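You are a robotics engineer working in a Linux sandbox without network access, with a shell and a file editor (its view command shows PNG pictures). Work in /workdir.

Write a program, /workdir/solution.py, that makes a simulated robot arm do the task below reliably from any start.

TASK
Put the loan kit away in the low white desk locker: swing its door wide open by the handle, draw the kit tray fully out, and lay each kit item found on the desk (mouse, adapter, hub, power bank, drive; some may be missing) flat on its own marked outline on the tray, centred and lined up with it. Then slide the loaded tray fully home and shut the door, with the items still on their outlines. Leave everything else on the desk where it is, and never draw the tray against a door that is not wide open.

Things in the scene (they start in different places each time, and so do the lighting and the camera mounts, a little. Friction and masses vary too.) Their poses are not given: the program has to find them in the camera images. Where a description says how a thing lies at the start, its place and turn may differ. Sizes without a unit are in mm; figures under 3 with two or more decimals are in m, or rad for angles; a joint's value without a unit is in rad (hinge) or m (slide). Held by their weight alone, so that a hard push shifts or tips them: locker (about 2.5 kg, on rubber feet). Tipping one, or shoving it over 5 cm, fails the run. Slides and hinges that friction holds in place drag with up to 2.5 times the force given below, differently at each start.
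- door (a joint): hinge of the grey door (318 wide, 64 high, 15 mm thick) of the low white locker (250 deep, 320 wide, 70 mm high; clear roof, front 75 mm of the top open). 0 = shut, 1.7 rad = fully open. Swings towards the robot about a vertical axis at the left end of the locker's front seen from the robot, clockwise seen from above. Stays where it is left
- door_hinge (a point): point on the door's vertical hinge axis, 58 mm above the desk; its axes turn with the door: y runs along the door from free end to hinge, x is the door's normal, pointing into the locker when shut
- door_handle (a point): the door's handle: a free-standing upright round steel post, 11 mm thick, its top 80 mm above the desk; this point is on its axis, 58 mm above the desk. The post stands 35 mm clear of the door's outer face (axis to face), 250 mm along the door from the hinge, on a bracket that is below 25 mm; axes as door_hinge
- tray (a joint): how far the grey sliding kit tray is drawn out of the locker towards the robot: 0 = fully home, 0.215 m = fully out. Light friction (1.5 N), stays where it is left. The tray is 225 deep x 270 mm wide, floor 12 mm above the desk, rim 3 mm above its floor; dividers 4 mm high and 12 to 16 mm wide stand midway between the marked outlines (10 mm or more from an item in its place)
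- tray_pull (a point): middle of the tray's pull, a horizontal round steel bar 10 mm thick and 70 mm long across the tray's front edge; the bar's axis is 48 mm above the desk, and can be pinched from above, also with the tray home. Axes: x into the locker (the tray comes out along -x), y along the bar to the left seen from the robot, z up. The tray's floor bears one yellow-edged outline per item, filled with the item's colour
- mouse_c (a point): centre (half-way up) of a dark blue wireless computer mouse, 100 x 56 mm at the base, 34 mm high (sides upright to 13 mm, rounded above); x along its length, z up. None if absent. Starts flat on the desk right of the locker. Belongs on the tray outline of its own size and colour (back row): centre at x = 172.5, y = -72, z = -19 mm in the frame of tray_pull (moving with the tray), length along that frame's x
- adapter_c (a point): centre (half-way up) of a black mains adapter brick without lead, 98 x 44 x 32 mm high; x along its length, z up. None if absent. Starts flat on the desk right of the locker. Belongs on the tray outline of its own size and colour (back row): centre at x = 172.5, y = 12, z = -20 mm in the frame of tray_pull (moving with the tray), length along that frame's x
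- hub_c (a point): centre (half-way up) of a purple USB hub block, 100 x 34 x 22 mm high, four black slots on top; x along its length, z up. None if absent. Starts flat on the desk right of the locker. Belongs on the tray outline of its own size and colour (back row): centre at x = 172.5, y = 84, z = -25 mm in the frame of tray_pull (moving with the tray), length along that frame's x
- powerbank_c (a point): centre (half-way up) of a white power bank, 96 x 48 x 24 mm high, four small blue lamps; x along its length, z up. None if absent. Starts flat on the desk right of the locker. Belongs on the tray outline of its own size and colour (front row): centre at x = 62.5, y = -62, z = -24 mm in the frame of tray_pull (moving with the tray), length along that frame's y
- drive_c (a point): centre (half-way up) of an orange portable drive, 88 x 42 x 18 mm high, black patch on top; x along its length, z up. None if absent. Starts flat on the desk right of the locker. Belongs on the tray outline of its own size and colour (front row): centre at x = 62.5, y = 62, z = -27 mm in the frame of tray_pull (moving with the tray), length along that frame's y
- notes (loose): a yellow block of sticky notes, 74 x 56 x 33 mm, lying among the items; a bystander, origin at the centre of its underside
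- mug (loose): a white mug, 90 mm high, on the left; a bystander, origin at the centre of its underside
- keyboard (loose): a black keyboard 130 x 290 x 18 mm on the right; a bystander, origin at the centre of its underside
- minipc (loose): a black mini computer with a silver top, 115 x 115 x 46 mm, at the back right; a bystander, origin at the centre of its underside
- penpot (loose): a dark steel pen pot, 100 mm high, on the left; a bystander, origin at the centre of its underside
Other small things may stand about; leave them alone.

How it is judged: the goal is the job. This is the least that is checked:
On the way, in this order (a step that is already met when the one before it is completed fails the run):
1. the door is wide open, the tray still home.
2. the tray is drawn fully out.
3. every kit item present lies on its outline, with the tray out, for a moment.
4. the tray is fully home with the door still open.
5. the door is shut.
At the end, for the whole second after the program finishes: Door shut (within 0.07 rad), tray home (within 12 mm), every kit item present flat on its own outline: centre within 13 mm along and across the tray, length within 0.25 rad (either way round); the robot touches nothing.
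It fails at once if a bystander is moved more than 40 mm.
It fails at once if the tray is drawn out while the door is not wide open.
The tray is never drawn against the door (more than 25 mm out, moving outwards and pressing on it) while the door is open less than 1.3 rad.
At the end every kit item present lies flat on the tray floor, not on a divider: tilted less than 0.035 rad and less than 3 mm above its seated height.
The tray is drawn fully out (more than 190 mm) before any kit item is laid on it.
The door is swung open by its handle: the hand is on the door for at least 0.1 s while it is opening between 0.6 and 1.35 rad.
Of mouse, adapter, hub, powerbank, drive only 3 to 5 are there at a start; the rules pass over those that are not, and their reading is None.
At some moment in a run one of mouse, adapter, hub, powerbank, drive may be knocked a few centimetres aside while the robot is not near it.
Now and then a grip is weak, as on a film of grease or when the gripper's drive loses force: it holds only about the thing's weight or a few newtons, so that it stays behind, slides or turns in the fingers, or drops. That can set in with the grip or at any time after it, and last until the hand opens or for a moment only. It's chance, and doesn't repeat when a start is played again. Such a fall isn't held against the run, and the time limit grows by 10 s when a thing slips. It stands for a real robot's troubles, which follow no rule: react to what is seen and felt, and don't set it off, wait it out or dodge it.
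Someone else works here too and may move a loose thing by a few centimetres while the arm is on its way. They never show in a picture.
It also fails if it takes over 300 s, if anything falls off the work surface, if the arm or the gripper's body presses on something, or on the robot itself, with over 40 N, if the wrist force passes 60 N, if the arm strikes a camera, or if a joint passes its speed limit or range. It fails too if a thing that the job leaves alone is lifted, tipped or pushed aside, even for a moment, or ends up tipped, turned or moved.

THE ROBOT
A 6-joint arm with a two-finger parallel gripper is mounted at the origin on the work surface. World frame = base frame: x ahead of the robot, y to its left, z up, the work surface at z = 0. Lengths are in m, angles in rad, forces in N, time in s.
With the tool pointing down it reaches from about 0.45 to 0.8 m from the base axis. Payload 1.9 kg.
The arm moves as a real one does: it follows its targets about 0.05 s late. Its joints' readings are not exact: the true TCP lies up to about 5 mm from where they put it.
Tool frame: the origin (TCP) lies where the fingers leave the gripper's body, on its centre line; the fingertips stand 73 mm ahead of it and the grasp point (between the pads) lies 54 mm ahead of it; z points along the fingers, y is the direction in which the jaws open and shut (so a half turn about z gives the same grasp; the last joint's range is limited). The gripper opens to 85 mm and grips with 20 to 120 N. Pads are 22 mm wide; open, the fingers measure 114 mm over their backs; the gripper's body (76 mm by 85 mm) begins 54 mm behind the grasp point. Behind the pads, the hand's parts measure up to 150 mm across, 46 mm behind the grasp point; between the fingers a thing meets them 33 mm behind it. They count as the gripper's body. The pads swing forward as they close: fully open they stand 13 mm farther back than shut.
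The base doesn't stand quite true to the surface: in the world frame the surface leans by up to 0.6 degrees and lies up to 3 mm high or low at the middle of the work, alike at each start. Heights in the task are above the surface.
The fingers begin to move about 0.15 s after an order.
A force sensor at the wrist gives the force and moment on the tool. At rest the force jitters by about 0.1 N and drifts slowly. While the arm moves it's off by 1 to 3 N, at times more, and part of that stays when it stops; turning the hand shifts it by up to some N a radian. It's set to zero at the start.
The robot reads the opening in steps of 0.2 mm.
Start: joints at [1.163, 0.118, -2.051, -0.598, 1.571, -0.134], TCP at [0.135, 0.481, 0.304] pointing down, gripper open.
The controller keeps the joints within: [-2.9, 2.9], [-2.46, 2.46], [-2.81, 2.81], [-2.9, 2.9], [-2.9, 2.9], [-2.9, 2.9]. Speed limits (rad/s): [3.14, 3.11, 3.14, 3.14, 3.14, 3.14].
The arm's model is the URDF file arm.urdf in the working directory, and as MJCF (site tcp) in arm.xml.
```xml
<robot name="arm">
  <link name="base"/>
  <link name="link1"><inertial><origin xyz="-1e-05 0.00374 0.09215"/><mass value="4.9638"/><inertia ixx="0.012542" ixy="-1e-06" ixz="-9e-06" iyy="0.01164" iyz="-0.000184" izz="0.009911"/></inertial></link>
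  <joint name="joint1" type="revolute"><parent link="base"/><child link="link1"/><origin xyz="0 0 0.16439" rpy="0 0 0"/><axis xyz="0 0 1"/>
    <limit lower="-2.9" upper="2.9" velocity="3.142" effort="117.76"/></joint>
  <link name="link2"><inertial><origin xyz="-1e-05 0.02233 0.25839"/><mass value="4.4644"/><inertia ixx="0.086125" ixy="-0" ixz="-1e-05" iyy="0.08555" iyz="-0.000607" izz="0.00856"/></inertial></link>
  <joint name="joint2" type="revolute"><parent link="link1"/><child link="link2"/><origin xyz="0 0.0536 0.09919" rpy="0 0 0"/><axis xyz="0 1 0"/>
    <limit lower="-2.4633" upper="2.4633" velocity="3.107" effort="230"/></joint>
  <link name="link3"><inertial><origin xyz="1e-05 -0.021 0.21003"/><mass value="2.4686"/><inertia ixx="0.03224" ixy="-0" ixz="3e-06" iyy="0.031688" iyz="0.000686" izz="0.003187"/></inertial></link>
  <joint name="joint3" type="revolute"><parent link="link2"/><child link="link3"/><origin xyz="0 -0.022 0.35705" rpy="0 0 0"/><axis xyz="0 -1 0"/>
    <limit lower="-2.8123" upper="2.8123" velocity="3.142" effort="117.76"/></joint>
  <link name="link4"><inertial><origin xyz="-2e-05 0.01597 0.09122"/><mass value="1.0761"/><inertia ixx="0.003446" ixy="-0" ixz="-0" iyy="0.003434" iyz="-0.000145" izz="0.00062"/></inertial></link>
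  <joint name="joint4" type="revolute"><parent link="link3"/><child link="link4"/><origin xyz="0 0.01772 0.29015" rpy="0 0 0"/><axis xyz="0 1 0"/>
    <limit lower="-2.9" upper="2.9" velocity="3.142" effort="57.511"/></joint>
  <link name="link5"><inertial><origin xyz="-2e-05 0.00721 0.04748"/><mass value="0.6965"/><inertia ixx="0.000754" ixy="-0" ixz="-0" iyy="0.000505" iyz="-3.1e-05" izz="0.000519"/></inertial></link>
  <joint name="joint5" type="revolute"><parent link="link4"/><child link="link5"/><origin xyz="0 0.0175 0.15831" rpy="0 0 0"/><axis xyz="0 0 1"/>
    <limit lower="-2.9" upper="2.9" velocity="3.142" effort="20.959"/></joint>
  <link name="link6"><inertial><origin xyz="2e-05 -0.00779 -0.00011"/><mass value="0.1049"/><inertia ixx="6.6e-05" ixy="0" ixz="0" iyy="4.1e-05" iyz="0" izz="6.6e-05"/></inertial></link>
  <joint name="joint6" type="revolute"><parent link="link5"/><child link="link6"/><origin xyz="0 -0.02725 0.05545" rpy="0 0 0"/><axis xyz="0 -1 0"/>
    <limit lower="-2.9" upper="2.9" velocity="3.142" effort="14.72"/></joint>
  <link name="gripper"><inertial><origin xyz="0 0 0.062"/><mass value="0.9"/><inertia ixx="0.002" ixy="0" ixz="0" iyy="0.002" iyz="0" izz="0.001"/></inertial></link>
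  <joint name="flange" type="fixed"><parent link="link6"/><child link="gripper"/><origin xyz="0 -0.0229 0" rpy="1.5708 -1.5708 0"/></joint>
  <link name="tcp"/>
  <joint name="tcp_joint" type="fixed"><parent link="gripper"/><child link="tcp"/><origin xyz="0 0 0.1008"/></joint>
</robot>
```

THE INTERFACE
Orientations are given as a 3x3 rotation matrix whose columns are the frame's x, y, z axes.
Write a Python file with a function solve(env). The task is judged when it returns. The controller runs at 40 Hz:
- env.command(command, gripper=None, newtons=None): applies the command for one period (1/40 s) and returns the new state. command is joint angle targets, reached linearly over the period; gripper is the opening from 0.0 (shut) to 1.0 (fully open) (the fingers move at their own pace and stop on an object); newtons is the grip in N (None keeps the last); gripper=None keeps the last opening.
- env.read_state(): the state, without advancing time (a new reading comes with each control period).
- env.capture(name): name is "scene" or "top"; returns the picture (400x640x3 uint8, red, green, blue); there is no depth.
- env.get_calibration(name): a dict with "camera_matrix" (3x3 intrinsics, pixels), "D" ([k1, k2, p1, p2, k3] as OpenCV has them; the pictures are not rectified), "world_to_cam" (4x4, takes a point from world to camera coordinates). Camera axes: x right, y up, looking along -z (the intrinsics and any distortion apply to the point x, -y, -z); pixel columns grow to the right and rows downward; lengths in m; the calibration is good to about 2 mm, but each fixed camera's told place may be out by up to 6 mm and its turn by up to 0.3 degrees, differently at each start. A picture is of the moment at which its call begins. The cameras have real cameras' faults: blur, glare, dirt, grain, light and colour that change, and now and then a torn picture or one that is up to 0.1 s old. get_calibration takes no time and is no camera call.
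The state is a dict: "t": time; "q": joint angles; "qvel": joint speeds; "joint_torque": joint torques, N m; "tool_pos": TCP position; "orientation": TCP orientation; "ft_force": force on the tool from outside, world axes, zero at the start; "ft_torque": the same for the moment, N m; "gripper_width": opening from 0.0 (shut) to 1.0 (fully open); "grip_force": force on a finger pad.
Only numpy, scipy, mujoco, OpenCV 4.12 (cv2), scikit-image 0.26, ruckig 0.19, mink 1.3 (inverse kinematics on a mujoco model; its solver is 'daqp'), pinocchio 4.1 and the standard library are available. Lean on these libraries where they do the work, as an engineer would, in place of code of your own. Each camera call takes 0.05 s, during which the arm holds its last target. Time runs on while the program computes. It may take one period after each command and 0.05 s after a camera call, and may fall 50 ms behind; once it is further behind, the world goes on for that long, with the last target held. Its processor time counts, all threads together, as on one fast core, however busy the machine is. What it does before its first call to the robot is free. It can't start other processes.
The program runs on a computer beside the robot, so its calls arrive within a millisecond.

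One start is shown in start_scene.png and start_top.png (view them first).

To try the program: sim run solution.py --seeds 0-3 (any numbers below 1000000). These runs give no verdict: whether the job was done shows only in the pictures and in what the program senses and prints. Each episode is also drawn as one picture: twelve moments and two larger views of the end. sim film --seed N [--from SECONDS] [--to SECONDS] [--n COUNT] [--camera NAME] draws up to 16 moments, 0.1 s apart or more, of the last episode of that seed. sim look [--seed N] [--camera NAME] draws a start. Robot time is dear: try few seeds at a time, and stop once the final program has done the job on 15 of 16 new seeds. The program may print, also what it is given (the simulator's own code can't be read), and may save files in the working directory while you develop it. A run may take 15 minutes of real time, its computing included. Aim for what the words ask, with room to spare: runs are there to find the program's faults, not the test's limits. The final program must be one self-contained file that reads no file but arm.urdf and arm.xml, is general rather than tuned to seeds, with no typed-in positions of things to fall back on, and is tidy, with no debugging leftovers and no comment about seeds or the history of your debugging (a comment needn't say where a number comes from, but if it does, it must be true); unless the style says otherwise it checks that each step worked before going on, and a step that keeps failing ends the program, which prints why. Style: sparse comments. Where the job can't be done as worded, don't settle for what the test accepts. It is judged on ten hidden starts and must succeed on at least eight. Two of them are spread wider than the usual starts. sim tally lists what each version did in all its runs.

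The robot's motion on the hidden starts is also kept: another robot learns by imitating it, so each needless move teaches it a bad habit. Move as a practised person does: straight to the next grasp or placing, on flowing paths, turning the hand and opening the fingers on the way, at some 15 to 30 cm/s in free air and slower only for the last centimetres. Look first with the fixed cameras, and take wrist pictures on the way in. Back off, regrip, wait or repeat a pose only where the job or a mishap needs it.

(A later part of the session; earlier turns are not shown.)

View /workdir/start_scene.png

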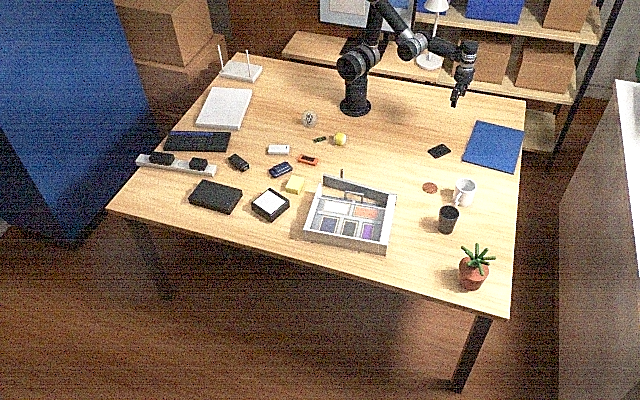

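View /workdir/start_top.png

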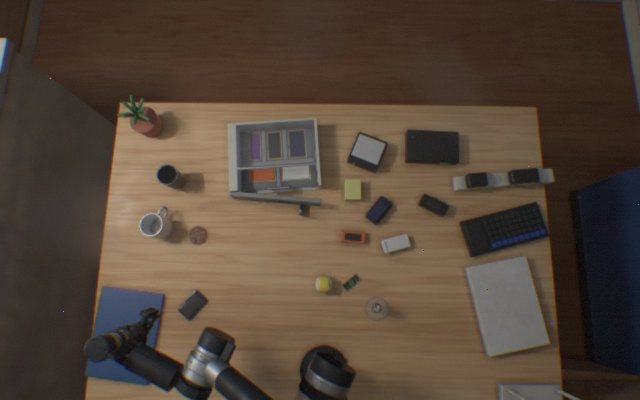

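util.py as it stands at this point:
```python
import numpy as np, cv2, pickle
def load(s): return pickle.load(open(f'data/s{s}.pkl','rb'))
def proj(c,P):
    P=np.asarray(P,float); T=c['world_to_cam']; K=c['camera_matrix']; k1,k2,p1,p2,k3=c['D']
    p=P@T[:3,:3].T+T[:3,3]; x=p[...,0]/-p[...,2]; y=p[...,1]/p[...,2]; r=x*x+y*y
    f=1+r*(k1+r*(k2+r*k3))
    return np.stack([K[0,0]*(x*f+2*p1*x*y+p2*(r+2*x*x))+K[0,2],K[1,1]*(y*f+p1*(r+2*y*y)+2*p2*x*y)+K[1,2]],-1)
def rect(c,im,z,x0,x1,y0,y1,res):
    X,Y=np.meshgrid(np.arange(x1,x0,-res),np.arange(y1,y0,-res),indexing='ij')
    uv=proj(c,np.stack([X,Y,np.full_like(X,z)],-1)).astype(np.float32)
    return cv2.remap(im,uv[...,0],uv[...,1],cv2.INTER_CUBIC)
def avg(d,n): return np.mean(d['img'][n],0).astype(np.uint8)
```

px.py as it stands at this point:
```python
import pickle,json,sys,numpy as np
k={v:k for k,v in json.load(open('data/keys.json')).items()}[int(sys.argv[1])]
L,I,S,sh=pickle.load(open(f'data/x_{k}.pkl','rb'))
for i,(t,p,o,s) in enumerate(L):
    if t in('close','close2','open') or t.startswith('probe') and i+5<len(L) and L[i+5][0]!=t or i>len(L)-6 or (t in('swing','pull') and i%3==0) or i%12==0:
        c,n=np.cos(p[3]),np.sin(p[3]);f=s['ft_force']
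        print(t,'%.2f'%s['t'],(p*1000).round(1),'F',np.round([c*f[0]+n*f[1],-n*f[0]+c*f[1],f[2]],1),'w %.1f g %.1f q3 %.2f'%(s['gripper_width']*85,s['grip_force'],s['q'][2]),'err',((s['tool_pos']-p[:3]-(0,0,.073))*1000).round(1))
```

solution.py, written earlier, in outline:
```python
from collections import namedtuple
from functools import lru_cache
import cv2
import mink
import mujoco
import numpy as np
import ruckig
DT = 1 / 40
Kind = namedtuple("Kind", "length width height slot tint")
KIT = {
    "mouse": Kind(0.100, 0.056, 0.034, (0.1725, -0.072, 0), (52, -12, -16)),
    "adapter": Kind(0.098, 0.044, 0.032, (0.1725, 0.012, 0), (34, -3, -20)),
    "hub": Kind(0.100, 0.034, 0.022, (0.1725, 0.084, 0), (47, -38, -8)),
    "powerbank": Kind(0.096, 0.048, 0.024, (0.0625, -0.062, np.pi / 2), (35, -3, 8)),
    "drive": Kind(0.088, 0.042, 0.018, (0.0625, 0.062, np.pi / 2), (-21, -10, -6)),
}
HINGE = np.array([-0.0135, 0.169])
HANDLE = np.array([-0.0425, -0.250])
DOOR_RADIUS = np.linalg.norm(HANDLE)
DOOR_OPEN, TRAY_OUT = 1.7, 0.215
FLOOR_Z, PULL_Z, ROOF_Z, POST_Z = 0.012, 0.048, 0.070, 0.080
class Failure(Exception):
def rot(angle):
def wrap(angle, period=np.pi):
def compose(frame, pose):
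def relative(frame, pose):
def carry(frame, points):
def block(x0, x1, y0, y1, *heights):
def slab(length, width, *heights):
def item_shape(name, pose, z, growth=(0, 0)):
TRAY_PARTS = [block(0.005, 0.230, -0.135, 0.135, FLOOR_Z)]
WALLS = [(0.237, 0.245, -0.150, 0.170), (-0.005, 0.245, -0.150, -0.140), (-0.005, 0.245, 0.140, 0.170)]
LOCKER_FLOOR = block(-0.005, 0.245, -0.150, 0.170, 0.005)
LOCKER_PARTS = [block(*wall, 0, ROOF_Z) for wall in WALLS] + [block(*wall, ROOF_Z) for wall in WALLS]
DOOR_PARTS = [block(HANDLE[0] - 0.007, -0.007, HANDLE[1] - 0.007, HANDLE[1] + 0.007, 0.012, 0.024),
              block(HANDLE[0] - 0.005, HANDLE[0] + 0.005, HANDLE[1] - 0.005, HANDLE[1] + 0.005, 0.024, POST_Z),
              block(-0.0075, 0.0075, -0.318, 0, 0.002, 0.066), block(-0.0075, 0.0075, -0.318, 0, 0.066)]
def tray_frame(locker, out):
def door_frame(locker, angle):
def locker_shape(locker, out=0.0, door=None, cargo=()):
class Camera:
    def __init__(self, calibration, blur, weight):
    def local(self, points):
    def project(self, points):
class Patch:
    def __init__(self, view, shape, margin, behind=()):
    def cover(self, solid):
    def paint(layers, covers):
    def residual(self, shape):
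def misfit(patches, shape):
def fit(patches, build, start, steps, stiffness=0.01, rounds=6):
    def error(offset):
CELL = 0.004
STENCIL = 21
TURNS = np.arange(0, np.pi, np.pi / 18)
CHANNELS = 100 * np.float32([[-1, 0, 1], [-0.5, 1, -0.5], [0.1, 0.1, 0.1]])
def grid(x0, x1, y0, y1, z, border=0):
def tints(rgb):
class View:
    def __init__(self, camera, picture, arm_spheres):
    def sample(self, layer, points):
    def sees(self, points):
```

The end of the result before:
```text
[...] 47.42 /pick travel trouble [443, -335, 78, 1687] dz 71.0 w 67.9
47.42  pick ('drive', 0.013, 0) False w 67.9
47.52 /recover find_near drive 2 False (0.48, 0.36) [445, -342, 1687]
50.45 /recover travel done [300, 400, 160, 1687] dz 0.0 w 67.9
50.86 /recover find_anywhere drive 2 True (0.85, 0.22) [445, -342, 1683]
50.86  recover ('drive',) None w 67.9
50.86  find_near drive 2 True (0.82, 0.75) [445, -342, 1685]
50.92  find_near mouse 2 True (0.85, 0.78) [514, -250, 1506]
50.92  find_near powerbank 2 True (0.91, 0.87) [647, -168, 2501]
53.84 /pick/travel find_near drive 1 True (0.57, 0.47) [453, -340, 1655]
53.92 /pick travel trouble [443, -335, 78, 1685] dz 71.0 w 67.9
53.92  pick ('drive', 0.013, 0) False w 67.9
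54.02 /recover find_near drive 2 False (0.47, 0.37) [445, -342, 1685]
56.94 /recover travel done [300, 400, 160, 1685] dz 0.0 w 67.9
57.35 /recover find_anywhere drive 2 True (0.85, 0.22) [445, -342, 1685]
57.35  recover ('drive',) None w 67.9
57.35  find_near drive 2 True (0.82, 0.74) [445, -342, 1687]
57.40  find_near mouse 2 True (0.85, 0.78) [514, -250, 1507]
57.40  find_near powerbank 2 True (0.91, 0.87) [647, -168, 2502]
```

```bash
cd /workdir; cat > t5.py <<'E'
from solution import *
from util import load
A=[];B=[]
for s in range(24):
    d=load(s)
    vs=[View(Camera(d['cal'][n],b,w),np.median(d['img'][n],0),np.zeros((0,4))) for n,b,w in(('top',1.5,1),('scene',1.2,.6))]
    S=Scene(vs);B.append(vs[1].camera.shift-vs[0].camera.shift);print(s,round(S.door,3),round(S.out*1000,1),end='; ')
    for k,(n,p) in enumerate(S.items.items()):
        a,b=[S.fit_item([v],n,p,1)[0] for v in vs]
        A.append([list(KIT).index(n),*(p[:2]-carry(S.locker,[.12,0,0])[:2]),*(b-a)[:2]*1000])
A=np.array(A);print()
for i,n in enumerate(KIT): print(n,A[A[:,0]==i].mean(0).round(2),A[A[:,0]==i].std(0).round(2))
print(np.linalg.lstsq(A[:,1:3],A[:,3:],rcond=None)[0],np.mean(B,0)*1000)
print(np.linalg.lstsq(np.c_[A[:,1:3],np.ones(len(A))],A[:,3:],rcond=None)[0])
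E
python3 t5.py
cat > px.py <<'E'
import pickle,sys,numpy as np
L=pickle.load(open(f'data/r{sys.argv[1]}.pkl','rb'))['L']
for t,p,o,s in [l for l in L if float(sys.argv[2])<=l[3]['t']<=float(sys.argv[3])][::int(sys.argv[4])]:
    print(t[-14:],'%.2f'%s['t'],(p*1000).round(1).tolist(),'F',np.round(s['ft_force'],1).tolist(),'w %.1f g %.0f'%(s['gripper_width']*85,s['grip_force']))
E
python3 px.py 3 3.7 7.5 4; python3 px.py 3 9.7 12.1 3; python3 px.py 3 16.9 17.5 1
```

```text
0 0.145 -1.1; 1 0.055 -2.5; 2 0.121 -0.8; 3 0.017 -0.7; 4 0.126 0.1; 5 0.02 -2.0; 6 0.188 -1.3; 7 0.048 -0.3; 8 0.175 -0.9; 9 0.192 1.4; 10 0.099 -2.6; 11 0.042 -2.1; 12 0.061 -2.0; 13 0.018 -2.0; 14 0.128 -2.2; 15 0.111 -3.5; 16 0.12 -3.9; 17 0.04 -1.6; 18 0.145 -1.0; 19 0.091 -0.8; 20 0.081 -1.8; 21 0.123 0.0; 22 0.085 0.4; 23 0.126 -0.2; 
mouse [ 0.   -0.21 -0.41  4.03  1.57] [0.   0.09 0.1  2.81 2.52]
adapter [ 1.   -0.15 -0.39 12.92  4.11] [0.   0.09 0.12 2.49 2.85]
hub [ 2.   -0.2  -0.39  7.79  1.35] [0.   0.12 0.09 2.1  2.35]
powerbank [ 3.   -0.24 -0.38  3.5  -1.07] [0.   0.11 0.11 3.76 2.66]
drive [ 4.   -0.21 -0.39  7.74  1.49] [0.   0.06 0.11 2.95 2.27]
[[  3.23914194   7.70598515]
 [-18.45797415  -7.63556457]] [0.38813499 2.93426794 0.        ]
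[[  7.63053293   6.20285647]
 [-10.25274371 -10.44413187]
 [  4.37038832  -1.49593967]]
ng_door/travel 3.72 [473.4, 30.7, 50.3, -77.0] F [0.4, -0.7, 0.0] w 44.9 g 0
ing_door/pinch 3.82 [473.4, 30.7, 50.0, -77.0] F [0.4, -0.2, -0.6] w 44.9 g 0
ing_door/pinch 3.92 [473.4, 30.7, 50.0, -77.0] F [-0.1, -0.3, -0.3] w 35.4 g 0
ing_door/pinch 4.02 [473.4, 30.7, 50.0, -77.0] F [0.1, -0.3, -0.1] w 20.5 g 0
ing_door/pinch 4.12 [473.4, 31.4, 50.0, -77.0] F [0.2, 0.2, 3.1] w 10.1 g 24
ing_door/pinch 4.22 [473.4, 31.7, 50.0, -77.0] F [0.4, 2.2, 2.8] w 10.1 g 24
ing_door/guide 4.32 [473.5, 32.0, 50.1, -77.0] F [0.5, 0.9, 3.0] w 10.1 g 24
ing_door/guide 4.42 [472.5, 32.1, 50.4, -77.0] F [0.9, 0.1, -4.4] w 10.1 g 23
ing_door/guide 4.52 [466.5, 32.5, 50.2, -77.0] F [1.5, -0.4, -3.3] w 10.1 g 23
ing_door/guide 4.62 [454.5, 33.8, 49.9, -76.2] F [2.0, -1.6, -2.6] w 10.1 g 23
ing_door/guide 4.72 [437.1, 36.6, 49.7, -72.4] F [1.9, -1.4, -2.5] w 10.1 g 23
ing_door/guide 4.82 [417.6, 41.2, 49.4, -64.2] F [0.9, -1.6, -1.3] w 10.1 g 24
ing_door/guide 4.92 [398.6, 47.3, 49.4, -51.4] F [0.8, -3.2, -1.0] w 10.1 g 24
ing_door/guide 5.02 [380.0, 54.7, 49.1, -33.3] F [1.7, -3.2, -2.2] w 10.1 g 23
ing_door/guide 5.12 [362.0, 63.4, 50.1, -9.4] F [0.2, -7.7, 8.9] w 10.1 g 25
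ing_door/guide 5.22 [345.1, 74.0, 51.0, 20.7] F [1.3, -2.4, -3.0] w 10.1 g 23
ing_door/guide 5.32 [329.1, 86.1, 50.2, 57.5] F [2.1, -2.3, -7.7] w 10.1 g 23
ing_door/guide 5.42 [313.8, 98.9, 49.5, 100.9] F [-4.7, -7.1, 5.2] w 10.1 g 24
ing_door/guide 5.52 [299.1, 112.6, 50.0, 150.9] F [-0.2, -3.7, -4.9] w 10.1 g 23
ing_door/guide 5.62 [286.1, 127.7, 49.2, 206.7] F [-2.4, -4.7, -1.3] w 10.1 g 23
ing_door/guide 5.72 [273.8, 143.5, 50.1, 267.3] F [-2.7, -0.3, 8.6] w 10.1 g 24
ing_door/guide 5.82 [263.4, 160.6, 49.9, 331.1] F [0.2, -2.7, -7.8] w 10.1 g 23
ing_door/guide 5.92 [254.4, 178.5, 48.9, 396.3] F [-5.9, -1.7, -6.9] w 10.1 g 23
ing_door/guide 6.02 [246.2, 196.7, 48.4, 460.9] F [-6.0, -5.7, 3.3] w 10.1 g 24
ing_door/guide 6.12 [239.6, 215.6, 48.7, 523.1] F [-0.2, -3.4, -6.2] w 10.1 g 23
ing_door/guide 6.22 [234.9, 235.0, 47.8, 581.4] F [-3.6, -1.8, -4.6] w 10.1 g 23
ing_door/guide 6.32 [231.5, 254.8, 47.8, 634.6] F [-1.4, -1.5, 1.5] w 10.1 g 23
ing_door/guide 6.42 [230.3, 273.2, 47.6, 678.6] F [2.9, 0.0, -1.9] w 10.1 g 23
ing_door/guide 6.52 [230.4, 286.2, 48.0, 706.6] F [8.0, -0.3, 3.1] w 10.1 g 24
ing_door/guide 6.62 [231.7, 293.3, 48.5, 720.7] F [2.7, -0.2, 5.8] w 10.1 g 24
ing_door/guide 6.72 [231.9, 296.6, 49.3, 727.1] F [0.3, -0.8, 5.9] w 10.1 g 24
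ing_door/guide 6.82 [232.1, 299.6, 50.1, 732.6] F [-1.1, -1.0, 3.7] w 10.1 g 24
ing_door/guide 6.92 [232.2, 302.6, 49.9, 738.1] F [0.5, -1.4, -8.2] w 10.1 g 22
ing_door/guide 7.02 [232.4, 305.6, 49.0, 743.4] F [-3.5, -1.5, 4.8] w 10.1 g 24
ing_door/guide 7.12 [232.1, 308.6, 49.8, 748.5] F [-4.0, 0.0, -0.1] w 10.1 g 23
ing_door/guide 7.22 [232.1, 309.7, 49.6, 750.4] F [-1.8, -0.9, -2.8] w 10.1 g 23
de_tray/travel 9.72 [523.8, 117.6, 36.0, 1706.1] F [-0.1, -0.3, -0.7] w 34.0 g 0
ide_tray/pinch 9.79 [523.8, 117.6, 36.0, 1706.1] F [-0.3, 0.1, 0.1] w 34.0 g 0
ide_tray/pinch 9.87 [523.8, 117.6, 36.0, 1706.1] F [-0.2, 0.0, -0.3] w 24.4 g 0
ide_tray/pinch 9.94 [523.8, 117.6, 36.0, 1706.1] F [-6.1, -1.1, 1.7] w 13.2 g 2
ide_tray/pinch 10.02 [522.8, 117.5, 36.0, 1706.1] F [0.8, 0.8, 1.8] w 8.9 g 22
ide_tray/guide 10.09 [522.8, 117.5, 36.1, 1706.1] F [1.5, 0.9, 3.6] w 8.9 g 23
ide_tray/guide 10.17 [521.8, 117.5, 36.3, 1706.1] F [2.4, 1.0, -2.6] w 8.9 g 22
ide_tray/guide 10.24 [517.9, 116.9, 36.2, 1706.1] F [3.7, -1.1, -2.8] w 8.9 g 22
ide_tray/guide 10.32 [510.7, 115.8, 36.0, 1706.1] F [2.7, -0.2, -2.9] w 8.9 g 22
ide_tray/guide 10.39 [500.1, 114.4, 35.7, 1706.1] F [3.2, 2.0, -2.7] w 8.9 g 22
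ide_tray/guide 10.47 [486.5, 112.5, 35.4, 1706.1] F [2.7, -0.4, -2.9] w 8.9 g 22
ide_tray/guide 10.54 [471.6, 110.5, 35.3, 1706.1] F [2.6, 0.2, 0.4] w 8.9 g 22
ide_tray/guide 10.62 [456.8, 108.4, 35.3, 1706.1] F [2.4, -2.4, -2.6] w 8.9 g 22
ide_tray/guide 10.69 [441.9, 106.3, 35.1, 1706.1] F [2.1, 0.5, -1.4] w 8.9 g 22
ide_tray/guide 10.77 [427.1, 104.3, 34.9, 1706.1] F [2.1, -0.4, -2.3] w 8.9 g 22
ide_tray/guide 10.84 [412.2, 102.2, 34.8, 1706.1] F [2.6, -0.1, -3.1] w 8.9 g 22
ide_tray/guide 10.92 [397.4, 100.1, 34.1, 1706.1] F [2.4, -2.0, -11.7] w 8.9 g 21
ide_tray/guide 10.99 [382.5, 97.9, 33.0, 1706.1] F [2.9, -0.5, -8.2] w 8.9 g 22
ide_tray/guide 11.07 [367.7, 95.9, 32.7, 1706.1] F [2.5, 1.6, 4.3] w 8.9 g 23
ide_tray/guide 11.14 [352.9, 93.9, 33.3, 1706.1] F [2.2, -1.1, 1.3] w 8.9 g 23
ide_tray/guide 11.22 [340.0, 92.0, 33.7, 1706.1] F [0.5, -0.9, 5.0] w 8.9 g 23
ide_tray/guide 11.29 [330.4, 90.6, 34.1, 1706.1] F [0.2, -1.3, 3.5] w 8.9 g 23
ide_tray/guide 11.37 [324.0, 89.7, 34.1, 1706.1] F [2.8, 0.8, -10.3] w 8.9 g 21
ide_tray/guide 11.44 [320.7, 89.2, 33.0, 1706.1] F [1.1, 0.3, -10.9] w 8.9 g 21
ide_tray/guide 11.52 [318.5, 88.9, 32.5, 1706.1] F [2.1, 1.2, 3.8] w 8.9 g 23
ide_tray/guide 11.59 [316.2, 88.7, 32.9, 1706.1] F [1.9, 0.2, 2.9] w 8.9 g 23
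ide_tray/guide 11.67 [314.0, 88.3, 33.2, 1706.1] F [2.2, -0.7, 3.4] w 8.9 g 23
ide_tray/guide 11.74 [311.8, 88.0, 33.6, 1706.1] F [2.0, 1.3, 3.0] w 8.9 g 23
ide_tray/guide 11.82 [309.5, 87.7, 33.9, 1706.1] F [1.8, -0.3, 2.7] w 8.9 g 23
/slide_tray 11.89 [310.5, 87.8, 34.0, 1706.1] F [1.1, 1.4, -8.2] w 8.9 g 21
/place/travel 16.91 [470.4, 195.3, 24.0, 132.5] F [-0.5, 0.5, -2.4] w 33.3 g 25
/place/travel 16.93 [470.4, 195.3, 23.5, 132.5] F [-0.2, 0.5, -1.7] w 33.3 g 25
/place/travel 16.96 [470.4, 195.3, 23.0, 132.5] F [0.0, -0.0, -1.2] w 33.3 g 25
/place/travel 16.98 [470.4, 195.3, 22.5, 132.5] F [-0.1, -0.3, -1.1] w 33.3 g 25
/place/travel 17.01 [470.4, 195.3, 22.0, 132.5] F [0.2, -0.1, -0.6] w 33.3 g 25
/place/travel 17.03 [470.4, 195.3, 21.5, 132.5] F [0.2, -0.1, -0.3] w 33.3 g 25
/place/travel 17.06 [470.4, 195.3, 21.0, 132.5] F [0.2, -0.2, -0.4] w 33.3 g 25
/place/travel 17.08 [470.4, 195.3, 20.5, 132.5] F [0.3, 0.2, -0.3] w 33.3 g 25
/place/travel 17.11 [470.4, 195.3, 20.0, 132.5] F [0.5, -0.1, -0.3] w 33.3 g 25
/place/travel 17.13 [470.4, 195.3, 19.5, 132.5] F [0.2, -0.2, -1.3] w 33.3 g 25
/place/travel 17.16 [470.4, 195.3, 19.0, 132.5] F [0.4, 0.2, -1.8] w 33.3 g 25
/place/travel 17.18 [470.4, 195.3, 18.5, 132.5] F [0.4, 0.0, -0.3] w 33.3 g 25
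/place/travel 17.21 [470.4, 195.3, 18.0, 132.5] F [-0.4, -1.7, 4.5] w 33.3 g 26
/place/travel 17.23 [470.4, 195.3, 20.8, 132.5] F [1.7, -0.4, 4.5] w 33.3 g 26
/place 17.26 [470.4, 195.3, 20.8, 132.5] F [-0.9, -2.1, 2.9] w 33.3 g 26
/place 17.38 [470.4, 195.3, 20.8, 132.5] F [-0.2, -0.6, -1.6] w 33.3 g 25
/place 17.41 [470.4, 195.3, 20.8, 132.5] F [0.1, -0.4, 0.1] w 35.6 g 0
/place 17.43 [470.4, 195.3, 20.8, 132.5] F [-0.3, -0.4, -0.3] w 39.1 g 0
/place 17.46 [470.4, 195.3, 20.8, 132.5] F [-0.0, -0.3, -0.1] w 42.6 g 0
```

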